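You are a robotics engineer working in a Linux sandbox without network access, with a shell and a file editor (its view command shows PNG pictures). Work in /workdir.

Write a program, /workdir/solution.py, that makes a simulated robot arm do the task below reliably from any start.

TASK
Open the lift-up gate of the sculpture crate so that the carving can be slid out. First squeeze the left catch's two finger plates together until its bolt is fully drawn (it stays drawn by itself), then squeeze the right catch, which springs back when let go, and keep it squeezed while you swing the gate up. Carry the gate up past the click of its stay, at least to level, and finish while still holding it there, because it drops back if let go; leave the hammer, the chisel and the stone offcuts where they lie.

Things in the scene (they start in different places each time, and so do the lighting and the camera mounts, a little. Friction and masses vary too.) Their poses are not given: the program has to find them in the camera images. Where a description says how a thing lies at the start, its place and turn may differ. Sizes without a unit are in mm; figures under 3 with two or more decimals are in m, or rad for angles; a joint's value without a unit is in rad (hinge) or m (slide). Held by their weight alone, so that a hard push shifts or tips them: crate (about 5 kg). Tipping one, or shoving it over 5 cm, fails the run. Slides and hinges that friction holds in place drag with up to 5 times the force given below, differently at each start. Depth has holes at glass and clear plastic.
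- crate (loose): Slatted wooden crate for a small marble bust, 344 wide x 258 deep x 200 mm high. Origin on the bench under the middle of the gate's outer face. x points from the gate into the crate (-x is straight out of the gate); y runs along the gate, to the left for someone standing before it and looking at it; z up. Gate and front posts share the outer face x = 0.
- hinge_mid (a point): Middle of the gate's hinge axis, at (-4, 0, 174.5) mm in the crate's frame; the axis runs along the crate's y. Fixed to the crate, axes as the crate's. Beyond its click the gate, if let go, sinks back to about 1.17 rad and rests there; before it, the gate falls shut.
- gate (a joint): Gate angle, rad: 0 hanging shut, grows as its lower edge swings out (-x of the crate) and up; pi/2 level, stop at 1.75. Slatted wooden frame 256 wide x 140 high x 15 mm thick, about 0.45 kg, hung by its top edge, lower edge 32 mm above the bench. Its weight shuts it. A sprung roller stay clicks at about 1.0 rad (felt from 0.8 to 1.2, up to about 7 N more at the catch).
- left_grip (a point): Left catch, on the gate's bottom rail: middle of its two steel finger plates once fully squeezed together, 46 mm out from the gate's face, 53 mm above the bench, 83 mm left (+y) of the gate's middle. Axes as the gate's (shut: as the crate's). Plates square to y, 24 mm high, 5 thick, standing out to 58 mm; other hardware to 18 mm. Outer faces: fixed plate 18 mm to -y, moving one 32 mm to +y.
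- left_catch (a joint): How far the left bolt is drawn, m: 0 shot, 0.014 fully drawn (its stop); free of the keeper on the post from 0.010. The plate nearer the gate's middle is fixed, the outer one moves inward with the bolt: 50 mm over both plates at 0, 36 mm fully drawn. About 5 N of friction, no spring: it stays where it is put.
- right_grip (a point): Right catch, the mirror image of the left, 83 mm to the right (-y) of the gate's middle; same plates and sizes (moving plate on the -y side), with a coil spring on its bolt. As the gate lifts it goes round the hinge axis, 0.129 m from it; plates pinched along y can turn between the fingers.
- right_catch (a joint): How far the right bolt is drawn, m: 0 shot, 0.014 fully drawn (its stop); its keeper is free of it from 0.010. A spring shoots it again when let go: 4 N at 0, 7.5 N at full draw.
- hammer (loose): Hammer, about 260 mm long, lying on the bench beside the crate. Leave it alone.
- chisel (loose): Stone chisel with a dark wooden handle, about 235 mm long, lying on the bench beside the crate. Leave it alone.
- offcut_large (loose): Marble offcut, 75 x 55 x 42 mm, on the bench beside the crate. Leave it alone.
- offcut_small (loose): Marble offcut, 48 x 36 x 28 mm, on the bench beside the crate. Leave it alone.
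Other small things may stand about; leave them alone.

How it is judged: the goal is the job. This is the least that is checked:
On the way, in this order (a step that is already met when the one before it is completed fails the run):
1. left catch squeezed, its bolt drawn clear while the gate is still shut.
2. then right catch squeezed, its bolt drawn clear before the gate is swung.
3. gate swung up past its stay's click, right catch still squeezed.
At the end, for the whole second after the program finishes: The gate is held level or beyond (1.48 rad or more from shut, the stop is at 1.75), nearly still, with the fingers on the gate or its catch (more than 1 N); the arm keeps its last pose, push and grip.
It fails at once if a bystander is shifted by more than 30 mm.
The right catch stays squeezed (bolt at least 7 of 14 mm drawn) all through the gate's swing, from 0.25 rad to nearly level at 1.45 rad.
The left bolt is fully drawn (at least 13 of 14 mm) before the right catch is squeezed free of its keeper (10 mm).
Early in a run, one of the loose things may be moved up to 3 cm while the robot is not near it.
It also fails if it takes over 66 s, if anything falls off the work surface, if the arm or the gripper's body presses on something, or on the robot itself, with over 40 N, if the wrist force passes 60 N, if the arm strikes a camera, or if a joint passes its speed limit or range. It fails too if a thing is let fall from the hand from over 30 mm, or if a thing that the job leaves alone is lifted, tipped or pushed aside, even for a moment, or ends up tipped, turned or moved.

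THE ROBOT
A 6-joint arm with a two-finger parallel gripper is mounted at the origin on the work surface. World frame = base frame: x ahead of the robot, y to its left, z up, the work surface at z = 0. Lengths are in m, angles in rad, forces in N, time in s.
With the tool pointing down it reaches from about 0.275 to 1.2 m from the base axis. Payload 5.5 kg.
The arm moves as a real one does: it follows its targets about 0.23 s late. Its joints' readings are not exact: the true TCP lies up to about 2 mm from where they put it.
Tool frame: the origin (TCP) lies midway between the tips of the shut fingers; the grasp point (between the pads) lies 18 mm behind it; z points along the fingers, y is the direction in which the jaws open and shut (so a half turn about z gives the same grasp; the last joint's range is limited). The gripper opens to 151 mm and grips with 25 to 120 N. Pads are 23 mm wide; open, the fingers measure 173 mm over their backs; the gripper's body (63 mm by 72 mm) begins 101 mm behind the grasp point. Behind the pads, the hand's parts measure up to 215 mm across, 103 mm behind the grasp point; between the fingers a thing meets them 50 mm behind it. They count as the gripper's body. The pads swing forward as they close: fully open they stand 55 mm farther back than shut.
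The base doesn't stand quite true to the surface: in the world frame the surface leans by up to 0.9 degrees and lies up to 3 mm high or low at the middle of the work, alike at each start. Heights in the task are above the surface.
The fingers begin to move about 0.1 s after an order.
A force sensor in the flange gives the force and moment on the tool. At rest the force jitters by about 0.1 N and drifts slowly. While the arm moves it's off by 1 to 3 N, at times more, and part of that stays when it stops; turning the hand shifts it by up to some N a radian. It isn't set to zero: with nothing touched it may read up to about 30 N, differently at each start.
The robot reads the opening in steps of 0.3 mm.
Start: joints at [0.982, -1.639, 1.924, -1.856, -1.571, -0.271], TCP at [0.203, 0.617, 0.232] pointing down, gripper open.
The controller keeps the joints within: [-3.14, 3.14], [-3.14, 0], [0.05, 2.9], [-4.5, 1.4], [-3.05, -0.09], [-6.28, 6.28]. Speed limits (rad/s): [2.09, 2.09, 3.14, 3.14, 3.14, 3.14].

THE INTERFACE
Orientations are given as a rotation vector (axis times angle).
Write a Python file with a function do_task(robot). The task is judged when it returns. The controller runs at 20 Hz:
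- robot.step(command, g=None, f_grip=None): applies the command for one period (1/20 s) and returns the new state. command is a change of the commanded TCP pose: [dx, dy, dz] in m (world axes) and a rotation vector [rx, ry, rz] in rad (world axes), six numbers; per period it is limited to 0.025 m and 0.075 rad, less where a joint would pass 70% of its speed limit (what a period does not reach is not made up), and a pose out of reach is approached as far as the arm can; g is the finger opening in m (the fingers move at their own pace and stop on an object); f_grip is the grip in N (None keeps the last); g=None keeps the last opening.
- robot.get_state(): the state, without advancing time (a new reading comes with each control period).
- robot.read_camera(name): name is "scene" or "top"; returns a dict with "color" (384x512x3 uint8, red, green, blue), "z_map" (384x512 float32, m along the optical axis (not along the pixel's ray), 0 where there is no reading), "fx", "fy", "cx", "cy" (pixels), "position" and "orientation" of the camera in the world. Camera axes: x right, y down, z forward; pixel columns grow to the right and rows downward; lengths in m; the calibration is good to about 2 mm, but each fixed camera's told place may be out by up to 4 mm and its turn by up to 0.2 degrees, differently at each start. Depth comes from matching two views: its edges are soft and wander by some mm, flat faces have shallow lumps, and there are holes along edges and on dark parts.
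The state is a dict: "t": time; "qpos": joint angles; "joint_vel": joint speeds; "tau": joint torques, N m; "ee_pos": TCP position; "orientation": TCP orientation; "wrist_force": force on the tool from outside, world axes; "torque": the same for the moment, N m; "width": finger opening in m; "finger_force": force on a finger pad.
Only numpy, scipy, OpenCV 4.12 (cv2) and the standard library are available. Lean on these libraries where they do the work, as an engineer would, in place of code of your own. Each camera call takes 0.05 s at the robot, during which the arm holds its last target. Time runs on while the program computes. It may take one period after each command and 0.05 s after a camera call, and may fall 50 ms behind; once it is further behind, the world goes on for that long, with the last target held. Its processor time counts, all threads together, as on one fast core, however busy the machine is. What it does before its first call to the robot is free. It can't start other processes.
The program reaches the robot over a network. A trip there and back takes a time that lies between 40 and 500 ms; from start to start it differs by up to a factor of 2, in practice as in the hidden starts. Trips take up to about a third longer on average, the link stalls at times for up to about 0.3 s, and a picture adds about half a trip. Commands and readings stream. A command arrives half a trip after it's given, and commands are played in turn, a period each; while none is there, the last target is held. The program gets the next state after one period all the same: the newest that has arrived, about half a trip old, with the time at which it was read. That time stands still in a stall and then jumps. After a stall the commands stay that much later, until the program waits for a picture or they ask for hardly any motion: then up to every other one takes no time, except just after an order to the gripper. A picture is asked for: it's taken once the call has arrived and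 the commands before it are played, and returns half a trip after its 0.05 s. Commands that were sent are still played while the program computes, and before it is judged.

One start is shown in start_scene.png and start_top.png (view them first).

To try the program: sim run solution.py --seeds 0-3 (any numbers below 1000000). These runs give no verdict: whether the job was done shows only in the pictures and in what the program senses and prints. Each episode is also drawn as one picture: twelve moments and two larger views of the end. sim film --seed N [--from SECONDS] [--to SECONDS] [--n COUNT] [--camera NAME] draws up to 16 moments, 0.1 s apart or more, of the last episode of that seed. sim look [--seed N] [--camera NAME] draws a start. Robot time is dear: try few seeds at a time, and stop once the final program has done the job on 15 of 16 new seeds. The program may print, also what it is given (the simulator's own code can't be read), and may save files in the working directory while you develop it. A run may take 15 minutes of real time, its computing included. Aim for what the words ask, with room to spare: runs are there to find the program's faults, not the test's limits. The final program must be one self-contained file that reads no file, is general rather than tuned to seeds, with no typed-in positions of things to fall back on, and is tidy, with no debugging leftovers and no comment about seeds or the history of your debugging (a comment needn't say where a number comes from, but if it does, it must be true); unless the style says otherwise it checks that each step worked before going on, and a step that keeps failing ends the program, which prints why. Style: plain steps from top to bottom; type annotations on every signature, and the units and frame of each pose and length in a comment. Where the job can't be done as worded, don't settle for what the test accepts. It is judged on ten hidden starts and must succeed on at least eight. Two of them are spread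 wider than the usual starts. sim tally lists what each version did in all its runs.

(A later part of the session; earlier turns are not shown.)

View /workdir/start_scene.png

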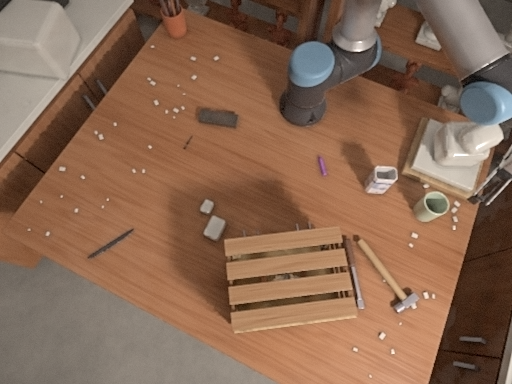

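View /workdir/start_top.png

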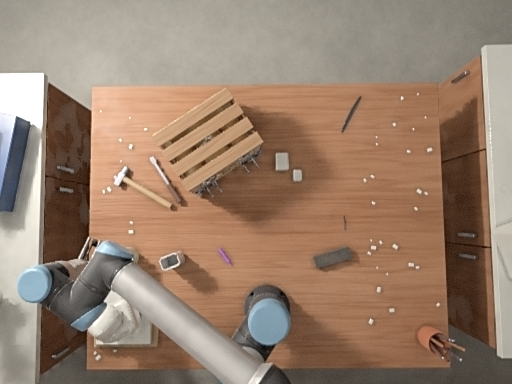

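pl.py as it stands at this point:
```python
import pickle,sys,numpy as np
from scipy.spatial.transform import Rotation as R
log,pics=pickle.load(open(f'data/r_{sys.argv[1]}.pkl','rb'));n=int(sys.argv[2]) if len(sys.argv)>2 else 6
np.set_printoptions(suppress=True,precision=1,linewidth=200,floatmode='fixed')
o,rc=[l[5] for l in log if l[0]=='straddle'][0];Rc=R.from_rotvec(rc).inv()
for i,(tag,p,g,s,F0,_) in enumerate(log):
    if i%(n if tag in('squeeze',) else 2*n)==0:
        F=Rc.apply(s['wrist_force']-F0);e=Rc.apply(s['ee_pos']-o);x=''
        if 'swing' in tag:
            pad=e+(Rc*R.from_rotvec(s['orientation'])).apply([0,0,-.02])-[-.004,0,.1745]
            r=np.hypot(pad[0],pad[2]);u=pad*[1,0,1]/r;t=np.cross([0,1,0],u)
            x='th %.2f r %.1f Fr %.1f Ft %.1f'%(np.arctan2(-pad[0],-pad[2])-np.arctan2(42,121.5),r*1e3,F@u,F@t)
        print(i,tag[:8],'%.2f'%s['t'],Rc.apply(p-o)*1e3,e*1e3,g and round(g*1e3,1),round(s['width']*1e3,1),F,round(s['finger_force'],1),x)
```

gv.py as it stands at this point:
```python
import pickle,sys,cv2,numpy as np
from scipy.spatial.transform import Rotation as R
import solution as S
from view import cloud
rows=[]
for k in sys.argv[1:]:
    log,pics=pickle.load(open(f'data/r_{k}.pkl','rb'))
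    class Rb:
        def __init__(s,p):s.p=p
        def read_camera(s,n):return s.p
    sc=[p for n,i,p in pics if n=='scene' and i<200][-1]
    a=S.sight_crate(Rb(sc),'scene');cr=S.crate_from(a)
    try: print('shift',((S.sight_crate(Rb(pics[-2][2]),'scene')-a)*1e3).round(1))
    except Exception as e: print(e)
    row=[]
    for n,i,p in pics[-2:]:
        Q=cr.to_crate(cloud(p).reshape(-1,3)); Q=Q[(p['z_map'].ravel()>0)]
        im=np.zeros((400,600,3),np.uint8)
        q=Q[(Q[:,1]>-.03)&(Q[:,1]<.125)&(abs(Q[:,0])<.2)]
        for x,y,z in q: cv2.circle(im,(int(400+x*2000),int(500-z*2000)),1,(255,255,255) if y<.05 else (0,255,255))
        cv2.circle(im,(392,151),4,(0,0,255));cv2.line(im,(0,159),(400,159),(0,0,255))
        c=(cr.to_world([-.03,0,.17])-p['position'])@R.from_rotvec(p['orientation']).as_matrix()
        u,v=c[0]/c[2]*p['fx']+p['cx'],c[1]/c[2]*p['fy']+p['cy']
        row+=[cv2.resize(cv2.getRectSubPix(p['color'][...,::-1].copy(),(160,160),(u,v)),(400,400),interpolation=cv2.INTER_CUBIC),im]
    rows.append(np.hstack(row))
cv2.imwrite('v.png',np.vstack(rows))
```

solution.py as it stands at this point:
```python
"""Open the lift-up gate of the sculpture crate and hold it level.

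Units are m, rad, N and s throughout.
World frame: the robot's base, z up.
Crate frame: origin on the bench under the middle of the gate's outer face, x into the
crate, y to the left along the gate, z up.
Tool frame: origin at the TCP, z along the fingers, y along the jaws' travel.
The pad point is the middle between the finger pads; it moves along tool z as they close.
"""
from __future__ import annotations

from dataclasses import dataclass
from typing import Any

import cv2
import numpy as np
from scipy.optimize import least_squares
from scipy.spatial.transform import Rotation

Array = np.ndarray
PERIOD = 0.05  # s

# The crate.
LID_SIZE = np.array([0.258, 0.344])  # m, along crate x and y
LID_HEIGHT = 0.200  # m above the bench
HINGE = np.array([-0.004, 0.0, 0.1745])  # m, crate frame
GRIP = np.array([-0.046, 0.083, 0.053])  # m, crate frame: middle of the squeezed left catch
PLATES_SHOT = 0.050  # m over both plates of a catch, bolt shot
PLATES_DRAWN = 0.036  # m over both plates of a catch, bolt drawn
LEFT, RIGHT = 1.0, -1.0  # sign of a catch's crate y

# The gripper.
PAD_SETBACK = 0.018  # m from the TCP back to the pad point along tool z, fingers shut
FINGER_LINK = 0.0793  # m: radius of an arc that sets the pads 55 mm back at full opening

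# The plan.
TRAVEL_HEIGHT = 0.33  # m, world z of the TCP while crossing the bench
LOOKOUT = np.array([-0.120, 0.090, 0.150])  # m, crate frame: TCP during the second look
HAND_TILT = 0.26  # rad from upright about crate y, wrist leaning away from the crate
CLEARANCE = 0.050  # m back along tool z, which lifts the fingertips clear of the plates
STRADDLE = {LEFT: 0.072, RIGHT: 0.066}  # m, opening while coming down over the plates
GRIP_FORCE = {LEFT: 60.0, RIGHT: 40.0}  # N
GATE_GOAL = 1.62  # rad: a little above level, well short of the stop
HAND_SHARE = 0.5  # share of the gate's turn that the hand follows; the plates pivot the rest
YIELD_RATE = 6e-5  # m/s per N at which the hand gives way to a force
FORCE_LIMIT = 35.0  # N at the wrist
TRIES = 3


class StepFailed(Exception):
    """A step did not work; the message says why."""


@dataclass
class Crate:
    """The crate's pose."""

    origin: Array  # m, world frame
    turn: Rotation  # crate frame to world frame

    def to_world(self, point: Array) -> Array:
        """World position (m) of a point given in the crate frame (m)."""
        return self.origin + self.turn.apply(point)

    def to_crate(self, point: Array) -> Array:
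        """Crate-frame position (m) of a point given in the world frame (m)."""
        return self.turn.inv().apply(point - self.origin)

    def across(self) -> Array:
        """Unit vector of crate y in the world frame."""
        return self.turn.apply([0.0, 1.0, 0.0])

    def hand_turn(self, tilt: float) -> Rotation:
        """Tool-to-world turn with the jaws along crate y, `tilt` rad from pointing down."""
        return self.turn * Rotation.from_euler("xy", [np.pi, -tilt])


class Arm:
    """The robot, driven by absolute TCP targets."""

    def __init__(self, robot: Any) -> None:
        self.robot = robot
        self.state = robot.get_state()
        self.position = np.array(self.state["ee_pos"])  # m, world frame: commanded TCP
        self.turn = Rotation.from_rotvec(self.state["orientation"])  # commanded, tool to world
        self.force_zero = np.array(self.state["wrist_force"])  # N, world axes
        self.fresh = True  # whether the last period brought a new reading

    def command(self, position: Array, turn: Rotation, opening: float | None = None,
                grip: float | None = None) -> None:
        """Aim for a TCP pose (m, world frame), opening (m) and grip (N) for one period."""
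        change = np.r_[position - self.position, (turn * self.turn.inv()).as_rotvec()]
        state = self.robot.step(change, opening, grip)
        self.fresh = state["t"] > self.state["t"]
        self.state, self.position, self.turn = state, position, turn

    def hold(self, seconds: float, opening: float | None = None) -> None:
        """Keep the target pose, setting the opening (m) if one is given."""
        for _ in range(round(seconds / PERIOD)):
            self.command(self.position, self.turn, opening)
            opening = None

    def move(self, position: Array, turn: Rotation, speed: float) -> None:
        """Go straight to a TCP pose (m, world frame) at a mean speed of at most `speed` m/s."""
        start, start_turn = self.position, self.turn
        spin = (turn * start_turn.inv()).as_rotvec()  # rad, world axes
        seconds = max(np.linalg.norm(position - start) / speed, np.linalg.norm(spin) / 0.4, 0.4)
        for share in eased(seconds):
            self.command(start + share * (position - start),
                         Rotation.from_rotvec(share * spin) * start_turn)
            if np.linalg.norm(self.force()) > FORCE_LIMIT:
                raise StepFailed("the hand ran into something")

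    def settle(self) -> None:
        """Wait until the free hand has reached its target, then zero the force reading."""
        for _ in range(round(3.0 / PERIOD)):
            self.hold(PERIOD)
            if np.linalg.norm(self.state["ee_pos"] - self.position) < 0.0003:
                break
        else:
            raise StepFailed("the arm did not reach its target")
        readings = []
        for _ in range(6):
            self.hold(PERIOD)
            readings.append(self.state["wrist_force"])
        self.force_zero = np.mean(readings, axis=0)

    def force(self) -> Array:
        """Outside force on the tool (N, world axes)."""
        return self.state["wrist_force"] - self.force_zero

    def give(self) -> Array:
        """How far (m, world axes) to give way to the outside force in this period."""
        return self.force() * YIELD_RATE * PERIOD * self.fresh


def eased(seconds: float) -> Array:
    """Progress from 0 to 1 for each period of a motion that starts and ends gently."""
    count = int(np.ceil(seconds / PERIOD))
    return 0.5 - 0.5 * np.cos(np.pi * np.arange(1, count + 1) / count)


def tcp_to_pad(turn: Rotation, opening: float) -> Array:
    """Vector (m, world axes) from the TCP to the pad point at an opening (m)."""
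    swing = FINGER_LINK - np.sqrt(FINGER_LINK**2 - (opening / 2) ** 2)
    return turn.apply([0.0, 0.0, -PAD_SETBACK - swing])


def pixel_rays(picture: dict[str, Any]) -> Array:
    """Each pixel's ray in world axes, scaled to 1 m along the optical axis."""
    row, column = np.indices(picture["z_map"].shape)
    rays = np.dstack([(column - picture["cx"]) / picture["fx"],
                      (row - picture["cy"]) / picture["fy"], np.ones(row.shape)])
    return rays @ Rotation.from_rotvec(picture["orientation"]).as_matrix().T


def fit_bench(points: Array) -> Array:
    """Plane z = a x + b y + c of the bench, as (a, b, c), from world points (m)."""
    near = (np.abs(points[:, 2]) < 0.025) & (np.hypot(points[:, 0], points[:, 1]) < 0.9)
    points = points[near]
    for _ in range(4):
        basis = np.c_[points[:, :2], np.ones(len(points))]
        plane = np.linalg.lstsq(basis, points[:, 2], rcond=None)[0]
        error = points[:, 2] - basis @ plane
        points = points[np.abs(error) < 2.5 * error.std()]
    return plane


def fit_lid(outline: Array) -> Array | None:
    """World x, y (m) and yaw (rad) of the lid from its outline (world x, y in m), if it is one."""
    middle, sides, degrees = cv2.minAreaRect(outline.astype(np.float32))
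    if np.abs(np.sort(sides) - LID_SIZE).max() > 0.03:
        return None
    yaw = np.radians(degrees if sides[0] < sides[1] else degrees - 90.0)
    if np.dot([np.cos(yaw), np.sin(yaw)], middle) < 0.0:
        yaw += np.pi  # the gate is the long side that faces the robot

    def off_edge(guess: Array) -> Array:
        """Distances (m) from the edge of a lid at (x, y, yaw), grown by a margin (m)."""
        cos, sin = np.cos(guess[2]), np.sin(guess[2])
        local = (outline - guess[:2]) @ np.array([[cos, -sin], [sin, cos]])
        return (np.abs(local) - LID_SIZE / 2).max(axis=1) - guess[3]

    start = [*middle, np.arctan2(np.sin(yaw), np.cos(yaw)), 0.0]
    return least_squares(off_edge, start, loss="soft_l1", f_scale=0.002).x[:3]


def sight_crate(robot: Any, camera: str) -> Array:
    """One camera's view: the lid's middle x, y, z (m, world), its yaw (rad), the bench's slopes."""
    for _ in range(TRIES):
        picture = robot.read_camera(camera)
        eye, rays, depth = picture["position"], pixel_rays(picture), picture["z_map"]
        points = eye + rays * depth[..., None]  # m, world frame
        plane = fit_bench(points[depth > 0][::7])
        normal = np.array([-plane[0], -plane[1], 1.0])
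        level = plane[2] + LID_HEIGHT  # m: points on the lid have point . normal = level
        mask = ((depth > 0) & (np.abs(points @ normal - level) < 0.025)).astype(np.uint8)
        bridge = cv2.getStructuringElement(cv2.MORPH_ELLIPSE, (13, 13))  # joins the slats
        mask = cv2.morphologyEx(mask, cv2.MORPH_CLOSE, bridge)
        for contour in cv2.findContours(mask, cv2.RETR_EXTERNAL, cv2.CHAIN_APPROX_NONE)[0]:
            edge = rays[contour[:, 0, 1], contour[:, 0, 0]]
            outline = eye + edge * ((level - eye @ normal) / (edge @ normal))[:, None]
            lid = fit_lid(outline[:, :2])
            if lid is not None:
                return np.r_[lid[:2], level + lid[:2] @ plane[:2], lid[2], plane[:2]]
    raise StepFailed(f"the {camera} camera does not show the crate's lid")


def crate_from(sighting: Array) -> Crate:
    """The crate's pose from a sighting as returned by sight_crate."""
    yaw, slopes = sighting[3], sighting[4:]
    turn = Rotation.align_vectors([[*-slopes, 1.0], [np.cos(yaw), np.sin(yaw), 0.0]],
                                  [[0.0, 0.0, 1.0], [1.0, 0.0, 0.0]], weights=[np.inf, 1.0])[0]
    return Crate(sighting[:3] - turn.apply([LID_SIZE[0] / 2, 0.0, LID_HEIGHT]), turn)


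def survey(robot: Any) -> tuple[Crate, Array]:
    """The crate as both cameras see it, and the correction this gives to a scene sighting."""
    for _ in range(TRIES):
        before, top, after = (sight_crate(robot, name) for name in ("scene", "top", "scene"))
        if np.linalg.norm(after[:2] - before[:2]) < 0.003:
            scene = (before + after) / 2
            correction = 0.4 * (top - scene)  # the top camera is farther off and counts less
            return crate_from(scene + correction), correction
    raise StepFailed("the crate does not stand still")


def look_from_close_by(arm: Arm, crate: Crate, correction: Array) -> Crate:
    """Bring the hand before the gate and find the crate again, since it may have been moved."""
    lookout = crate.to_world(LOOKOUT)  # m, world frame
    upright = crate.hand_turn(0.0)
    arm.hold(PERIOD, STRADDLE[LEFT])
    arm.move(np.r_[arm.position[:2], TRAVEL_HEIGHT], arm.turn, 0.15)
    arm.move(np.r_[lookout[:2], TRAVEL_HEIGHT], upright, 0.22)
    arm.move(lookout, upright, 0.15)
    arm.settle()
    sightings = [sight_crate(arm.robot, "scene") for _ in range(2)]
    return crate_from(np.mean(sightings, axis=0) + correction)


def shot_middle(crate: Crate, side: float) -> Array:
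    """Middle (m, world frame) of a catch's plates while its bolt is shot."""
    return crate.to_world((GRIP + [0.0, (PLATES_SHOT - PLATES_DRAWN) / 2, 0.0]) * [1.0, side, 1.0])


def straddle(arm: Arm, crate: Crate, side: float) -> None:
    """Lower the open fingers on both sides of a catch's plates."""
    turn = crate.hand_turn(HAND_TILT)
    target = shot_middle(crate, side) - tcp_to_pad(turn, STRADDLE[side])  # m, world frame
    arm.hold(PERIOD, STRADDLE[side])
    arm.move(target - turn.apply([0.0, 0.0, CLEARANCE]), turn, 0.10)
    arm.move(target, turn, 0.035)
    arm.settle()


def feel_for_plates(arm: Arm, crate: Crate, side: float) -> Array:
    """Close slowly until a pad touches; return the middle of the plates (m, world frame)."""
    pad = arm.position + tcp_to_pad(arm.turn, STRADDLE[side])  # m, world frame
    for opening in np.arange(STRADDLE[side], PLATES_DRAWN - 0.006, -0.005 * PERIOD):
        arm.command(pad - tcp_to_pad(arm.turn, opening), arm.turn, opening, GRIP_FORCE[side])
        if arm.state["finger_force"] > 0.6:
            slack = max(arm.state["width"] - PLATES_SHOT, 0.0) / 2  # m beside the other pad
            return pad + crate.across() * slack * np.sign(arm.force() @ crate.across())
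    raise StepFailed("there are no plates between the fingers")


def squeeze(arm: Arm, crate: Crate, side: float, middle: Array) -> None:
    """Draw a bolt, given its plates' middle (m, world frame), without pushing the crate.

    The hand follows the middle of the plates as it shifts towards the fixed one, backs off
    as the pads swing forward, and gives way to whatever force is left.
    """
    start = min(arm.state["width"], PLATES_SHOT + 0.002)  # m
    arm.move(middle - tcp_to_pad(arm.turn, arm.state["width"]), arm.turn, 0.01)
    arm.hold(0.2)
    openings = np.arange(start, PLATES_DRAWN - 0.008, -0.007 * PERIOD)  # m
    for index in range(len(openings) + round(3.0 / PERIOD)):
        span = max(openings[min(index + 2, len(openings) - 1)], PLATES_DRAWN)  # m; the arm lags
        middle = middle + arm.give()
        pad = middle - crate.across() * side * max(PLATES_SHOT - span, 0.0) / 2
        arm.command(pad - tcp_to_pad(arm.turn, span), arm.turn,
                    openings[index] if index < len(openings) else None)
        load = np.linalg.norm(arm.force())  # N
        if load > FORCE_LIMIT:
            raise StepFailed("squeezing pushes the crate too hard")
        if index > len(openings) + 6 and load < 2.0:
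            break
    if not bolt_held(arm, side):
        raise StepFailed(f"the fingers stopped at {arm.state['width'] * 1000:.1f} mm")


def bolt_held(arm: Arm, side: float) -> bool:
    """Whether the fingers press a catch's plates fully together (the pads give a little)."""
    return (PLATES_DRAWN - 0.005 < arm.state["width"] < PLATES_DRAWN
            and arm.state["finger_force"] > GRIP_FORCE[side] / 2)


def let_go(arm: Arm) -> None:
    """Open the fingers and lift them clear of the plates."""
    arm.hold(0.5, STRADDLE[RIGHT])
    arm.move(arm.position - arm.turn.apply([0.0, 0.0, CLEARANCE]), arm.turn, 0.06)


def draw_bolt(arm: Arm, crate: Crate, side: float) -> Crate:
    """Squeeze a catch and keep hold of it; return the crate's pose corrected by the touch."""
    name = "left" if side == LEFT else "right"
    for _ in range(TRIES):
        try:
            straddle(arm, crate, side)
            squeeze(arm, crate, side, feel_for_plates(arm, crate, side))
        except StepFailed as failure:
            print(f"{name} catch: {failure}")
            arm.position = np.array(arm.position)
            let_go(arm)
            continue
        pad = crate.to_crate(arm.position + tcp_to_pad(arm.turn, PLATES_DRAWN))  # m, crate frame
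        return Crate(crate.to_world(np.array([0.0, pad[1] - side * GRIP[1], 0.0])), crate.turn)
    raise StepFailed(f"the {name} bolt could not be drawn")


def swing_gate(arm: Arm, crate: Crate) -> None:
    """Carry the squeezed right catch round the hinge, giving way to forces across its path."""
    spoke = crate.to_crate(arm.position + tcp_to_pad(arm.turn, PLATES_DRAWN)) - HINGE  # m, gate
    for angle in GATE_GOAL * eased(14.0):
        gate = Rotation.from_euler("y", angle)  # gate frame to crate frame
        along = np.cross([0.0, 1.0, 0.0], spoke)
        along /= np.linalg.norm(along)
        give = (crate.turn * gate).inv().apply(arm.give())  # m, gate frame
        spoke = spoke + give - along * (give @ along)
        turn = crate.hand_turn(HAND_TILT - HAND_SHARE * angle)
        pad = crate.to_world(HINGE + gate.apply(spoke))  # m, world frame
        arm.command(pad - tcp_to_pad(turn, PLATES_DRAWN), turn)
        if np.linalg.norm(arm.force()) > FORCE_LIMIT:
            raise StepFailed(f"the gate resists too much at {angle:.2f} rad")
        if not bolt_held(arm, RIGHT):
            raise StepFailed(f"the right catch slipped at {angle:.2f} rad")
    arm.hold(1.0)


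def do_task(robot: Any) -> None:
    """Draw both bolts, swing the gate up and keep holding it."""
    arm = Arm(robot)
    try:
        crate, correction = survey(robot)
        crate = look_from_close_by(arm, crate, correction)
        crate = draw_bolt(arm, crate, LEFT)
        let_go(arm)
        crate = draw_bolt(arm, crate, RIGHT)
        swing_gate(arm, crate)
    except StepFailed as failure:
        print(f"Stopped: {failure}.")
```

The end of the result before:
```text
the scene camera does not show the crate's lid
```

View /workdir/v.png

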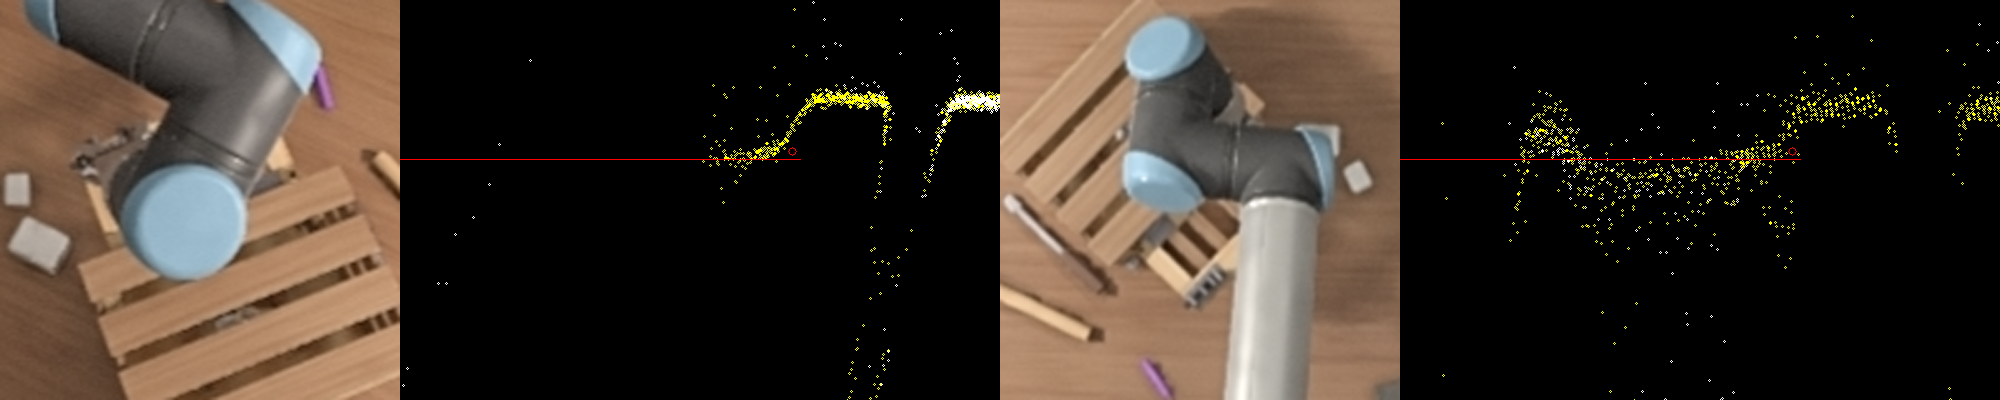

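```bash
cd /workdir; sed 's/^HAND_SHARE = 0.5/HAND_SHARE = 0.0/' solution.py | cat - devtail.py > dev.py; sim run dev.py --seeds 3-4 | tee out.txt; K=$(grep -oP 'log \K\S+' out.txt); for k in $K; do python3 pl.py $k 10 | grep -E 'swing|squee'; done; python3 gv.py $K
```

View /workdir/v.png

```text
seed 3: ran (47.13 s)
  peaks (forces smoothed over 0.04 s; joint_speed as a share of its limit): {'wrist_N': 16.77, 'joint_speed': 0.4}
  printed:
    log 8064_2122
seed 4: ran (47.25 s)
  peaks (forces smoothed over 0.04 s; joint_speed as a share of its limit): {'wrist_N': 17.2, 'joint_speed': 0.32}
  printed:
    log 8042_2379
seed 3 drawn, picture: /workdir/pics/film_8_3.png
seed 4 drawn, picture: /workdir/pics/film_8_4.png
2 run
250 squeeze 13.18 [-40.2  90.3  31.1] [-40.1  90.3  30.8] None 53.9 [-0.7  4.7  2.3] 2.3 
260 squeeze 13.68 [-40.1  92.3  30.9] [-40.1  91.6  31.0] None 53.6 [ 0.2 -0.3 -0.2] 0.0 
270 squeeze 14.18 [-40.4  91.4  32.0] [-40.3  92.3  31.5] 48.8 50.4 [-0.0  1.9  0.1] 1.0 
280 squeeze 14.67 [-40.6  89.7  32.5] [-40.5  91.2  32.0] 45.3 47.1 [-0.2  1.5 -0.4] 11.4 
290 squeeze 15.18 [-40.7  88.0  33.0] [-40.7  89.5  32.5] 41.8 43.9 [-0.3  2.5 -0.3] 10.7 
300 squeeze 15.68 [-40.8  86.3  33.4] [-40.7  88.1  32.9] 38.3 41.3 [ 0.5  1.6 -0.4] 11.1 
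310 squeeze 16.18 [-40.9  85.5  33.6] [-40.9  86.4  33.3] 34.8 37.7 [-0.0  0.9 -0.6] 11.3 
320 squeeze 16.68 [-40.9  85.5  33.6] [-40.9  85.4  33.7] 31.3 34.8 [-4.7  1.6  4.7] 36.0 
330 squeeze 17.18 [-41.1  85.6  33.8] [-40.9  85.3  33.8] None 34.1 [-7.0  3.3  8.9] 59.2 
520 squeeze 26.68 [-40.3 -87.5  31.6] [-40.4 -87.4  31.7] None 49.7 [ 0.5  0.2 -0.3] 4.3 
530 squeeze 27.18 [-40.4 -86.7  32.0] [-40.3 -87.5  31.8] 49.0 50.0 [ 0.4 -1.8 -1.5] 2.5 
540 squeeze 27.68 [-40.5 -84.9  32.5] [-40.4 -85.9  32.3] 45.5 46.8 [-0.2  0.7  0.5] 5.4 
550 squeeze 28.17 [-40.7 -83.1  33.0] [-40.6 -84.2  32.8] 42.0 43.2 [-0.3  0.8  1.0] 6.3 
560 squeeze 28.68 [-40.8 -81.4  33.5] [-40.7 -82.4  33.3] 38.5 39.6 [ 0.6 -0.8 -0.3] 6.6 
570 squeeze 29.18 [-40.8 -80.5  33.7] [-40.8 -80.8  33.6] 35.0 36.4 [0.2 0.9 1.3] 8.2 
580 squeeze 29.67 [-40.8 -80.4  33.8] [-40.6 -80.5  33.8] 31.5 34.8 [1.2 2.3 3.7] 39.8 
590 squeeze 30.17 [-40.8 -80.4  33.9] [-40.7 -80.4  33.9] None 34.8 [0.8 1.0 2.0] 40.0 
600 swing_ga 30.67 [-40.8 -80.4  33.9] [-40.8 -80.4  33.9] None 34.8 [0.4 0.2 1.0] 40.1 th -0.00 r 128.3 Fr -1.0 Ft -0.1
620 swing_ga 31.68 [-44.0 -80.4  35.1] [-42.6 -80.4  34.6] None 34.5 [ 4.5 -1.3 -2.6] 40.5 th 0.02 r 128.2 Fr 0.9 Ft -5.1
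640 swing_ga 32.67 [-51.8 -80.4  38.3] [-49.0 -80.3  37.2] None 34.5 [ 5.9 -0.2 -1.2] 40.5 th 0.07 r 128.2 Fr -1.2 Ft -5.8
660 swing_ga 33.67 [-63.3 -80.4  44.4] [-59.3 -80.3  42.2] None 34.5 [ 6.8  0.4 -2.5] 40.7 th 0.16 r 128.1 Fr -1.0 Ft -7.2
680 swing_ga 34.67 [-77.3 -80.4  53.9] [-72.7 -80.2  50.6] None 34.5 [ 6.3 -0.0 -3.2] 40.7 th 0.28 r 128.0 Fr -1.0 Ft -6.9
700 swing_ga 35.67 [-92.1 -80.4  67.5] [-87.3 -80.1  62.7] None 34.5 [ 7.7 -1.2 -3.9] 40.8 th 0.43 r 127.9 Fr -2.5 Ft -8.3
720 swing_ga 36.67 [-105.6  -80.5   85.0] [-101.6  -80.0   79.0] None 34.5 [ 6.8 -0.4 -5.3] 41.0 th 0.60 r 127.8 Fr -2.3 Ft -8.2
740 swing_ga 37.67 [-116.4  -80.5  105.4] [-112.3  -80.0   96.3] None 34.5 [ 5.8 -1.4 -7.3] 41.2 th 0.76 r 127.8 Fr -1.8 Ft -9.1
760 swing_ga 38.67 [-123.3  -80.6  127.2] [-121.1  -79.3  116.9] None 34.5 [  3.2  -0.6 -13.7] 42.1 th 0.93 r 128.1 Fr 1.0 Ft -14.1
780 swing_ga 39.67 [-126.2  -80.5  148.5] [-125.7  -79.5  138.8] None 34.5 [-0.2  3.1 -7.7] 43.0 th 1.11 r 127.9 Fr 1.2 Ft -7.6
800 swing_ga 40.67 [-125.8  -80.4  167.6] [-126.6  -79.4  159.0] None 34.5 [-0.5  1.0 -9.8] 42.1 th 1.27 r 127.8 Fr 0.2 Ft -9.8
820 swing_ga 41.67 [-123.2  -80.3  183.2] [-124.9  -79.5  176.2] None 34.5 [ -3.1   0.9 -10.0] 41.8 th 1.40 r 127.8 Fr 1.4 Ft -10.3
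840 swing_ga 42.67 [-120.2  -80.3  194.4] [-122.0  -79.5  189.3] None 34.5 [-4.0  1.1 -8.8] 41.7 th 1.51 r 127.8 Fr 1.5 Ft -9.5
860 swing_ga 43.67 [-117.9  -80.2  201.0] [-119.3  -79.6  197.8] None 34.5 [-4.7  0.2 -9.6] 41.6 th 1.58 r 127.8 Fr 1.2 Ft -10.6
880 swing_ga 44.67 [-117.3  -80.2  202.7] [-117.9  -79.6  201.6] None 34.5 [-4.2  0.3 -9.2] 41.5 th 1.61 r 127.8 Fr 0.6 Ft -10.1
240 squeeze 12.81 [-40.0  88.9  30.3] [-39.9  89.7  30.2] None 57.9 [ 0.4 -4.7 -1.4] 2.5 
250 squeeze 13.30 [-39.9  85.8  30.2] [-39.9  87.0  30.3] None 57.5 [ 0.6  0.7 -0.0] 0.0 
260 squeeze 13.80 [-40.4  84.8  32.0] [-40.2  85.7  31.4] 48.8 50.4 [ 0.7  0.9 -0.8] 0.0 
270 squeeze 14.29 [-40.5  83.1  32.4] [-40.4  84.4  32.1] 45.3 47.1 [ 0.8 -0.4 -1.2] 10.6 
280 squeeze 14.81 [-40.6  81.3  32.9] [-40.5  82.5  32.6] 41.8 43.5 [ 0.0  0.3 -0.1] 10.1 
290 squeeze 15.31 [-40.7  79.6  33.3] [-40.6  80.8  33.1] 38.3 40.0 [ 0.4  0.2 -1.0] 10.1 
300 squeeze 15.81 [-40.8  78.8  33.5] [-40.7  79.1  33.5] 34.8 36.7 [-0.4  0.3  0.4] 10.3 
310 squeeze 16.31 [-40.8  78.7  33.5] [-40.6  78.6  33.7] 31.3 34.5 [-1.1 -1.6  1.5] 44.4 
320 squeeze 16.81 [-40.8  78.7  33.6] [-40.5  78.5  33.8] None 33.8 [-0.9 -1.8  1.9] 60.2 
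330 squeeze 17.31 [-40.9  78.6  33.6] [-40.6  78.5  33.9] None 33.8 [-0.7 -1.3  1.4] 60.2 
520 squeeze 26.81 [-40.3 -94.4  31.7] [-40.3 -94.0  31.8] None 49.1 [0.1 4.3 1.8] 6.5 
530 squeeze 27.31 [-40.4 -92.9  32.2] [-40.4 -94.2  31.8] 47.9 49.7 [ 0.9 -1.5 -1.7] 3.7 
540 squeeze 27.81 [-40.6 -91.2  32.7] [-40.5 -92.5  32.3] 44.4 46.5 [ 0.4 -1.5 -1.2] 4.7 
550 squeeze 28.31 [-40.7 -89.5  33.1] [-40.6 -90.8  32.8] 40.9 42.9 [ 0.5 -1.9 -0.8] 5.6 
560 squeeze 28.80 [-40.8 -87.8  33.5] [-40.7 -89.1  33.2] 37.4 39.3 [ 0.2 -0.8 -0.4] 6.8 
570 squeeze 29.30 [-40.8 -87.5  33.6] [-40.7 -87.5  33.6] 33.9 36.1 [0.1 1.3 1.2] 8.8 
580 squeeze 29.81 [-40.8 -87.4  33.6] [-40.6 -87.3  33.7] 30.4 34.5 [-0.2  3.1  2.4] 39.9 
590 squeeze 30.31 [-40.8 -87.3  33.7] [-40.6 -87.3  33.8] None 34.5 [-0.1  1.6  1.5] 39.9 
600 swing_ga 30.81 [-40.9 -87.3  33.8] [-40.7 -87.2  33.8] None 34.5 [-0.5  1.2  0.9] 40.0 th -0.00 r 128.4 Fr -0.7 Ft 0.7
620 swing_ga 31.81 [-44.6 -87.3  35.1] [-42.8 -87.3  34.6] None 34.5 [ 4.4 -0.3 -2.4] 40.5 th 0.02 r 128.3 Fr 0.7 Ft -4.9
640 swing_ga 32.81 [-52.8 -87.2  38.6] [-49.5 -87.2  37.4] None 34.5 [ 5.6  0.7 -1.4] 40.5 th 0.07 r 128.2 Fr -1.0 Ft -5.7
660 swing_ga 33.79 [-64.7 -87.2  45.0] [-60.0 -87.2  42.7] None 34.5 [ 7.0  0.4 -1.2] 40.6 th 0.16 r 128.0 Fr -2.3 Ft -6.8
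680 swing_ga 34.81 [-78.8 -87.2  55.0] [-71.7 -87.2  50.1] None 34.5 [ 7.9  0.7 -2.6] 40.6 th 0.27 r 127.9 Fr -2.4 Ft -7.9
700 swing_ga 35.81 [-93.5 -87.2  69.0] [-86.3 -87.2  62.2] None 34.5 [ 8.7  0.3 -3.2] 40.7 th 0.42 r 127.6 Fr -3.7 Ft -8.6
720 swing_ga 36.81 [-106.7  -87.2   86.9] [-100.5  -87.1   78.3] None 34.5 [ 8.4 -0.6 -3.6] 40.9 th 0.59 r 127.5 Fr -4.5 Ft -7.9
740 swing_ga 37.80 [-117.0  -87.2  107.6] [-112.3  -87.1   97.4] None 34.5 [ 8.9 -1.4 -6.0] 41.2 th 0.77 r 127.3 Fr -5.2 Ft -9.4
760 swing_ga 38.81 [-123.3  -87.3  129.4] [-121.5  -86.4  117.8] None 34.1 [  4.0   1.0 -13.9] 42.1 th 0.94 r 128.2 Fr 0.2 Ft -14.4
780 swing_ga 39.81 [-125.8  -87.2  150.5] [-125.8  -86.4  139.5] None 34.1 [-1.0  3.1 -8.5] 43.0 th 1.12 r 127.9 Fr 2.0 Ft -8.3
800 swing_ga 40.81 [-125.1  -87.0  169.3] [-126.5  -86.3  159.5] None 34.1 [  0.6   1.8 -10.4] 42.2 th 1.27 r 127.7 Fr -1.0 Ft -10.4
820 swing_ga 41.81 [-122.4  -86.9  184.4] [-124.7  -86.3  176.3] None 34.1 [ -2.0   1.6 -10.0] 42.0 th 1.40 r 127.6 Fr 0.3 Ft -10.2
840 swing_ga 42.81 [-119.4  -86.9  195.1] [-121.7  -86.3  189.1] None 34.1 [-3.1  0.9 -9.2] 41.9 th 1.51 r 127.4 Fr 0.5 Ft -9.7
860 swing_ga 43.81 [-117.3  -86.9  201.1] [-119.1  -86.3  197.4] None 34.1 [-4.3  0.5 -8.8] 41.8 th 1.58 r 127.4 Fr 1.2 Ft -9.7
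880 swing_ga 44.81 [-116.7  -86.8  202.5] [-117.8  -86.3  201.0] None 34.1 [-3.8  0.5 -9.3] 41.7 th 1.61 r 127.4 Fr 0.2 Ft -10.0
the scene camera does not show the crate's lid
shift [-3.4 -0.9 -0.   3.2 -0.  -0.1]
```

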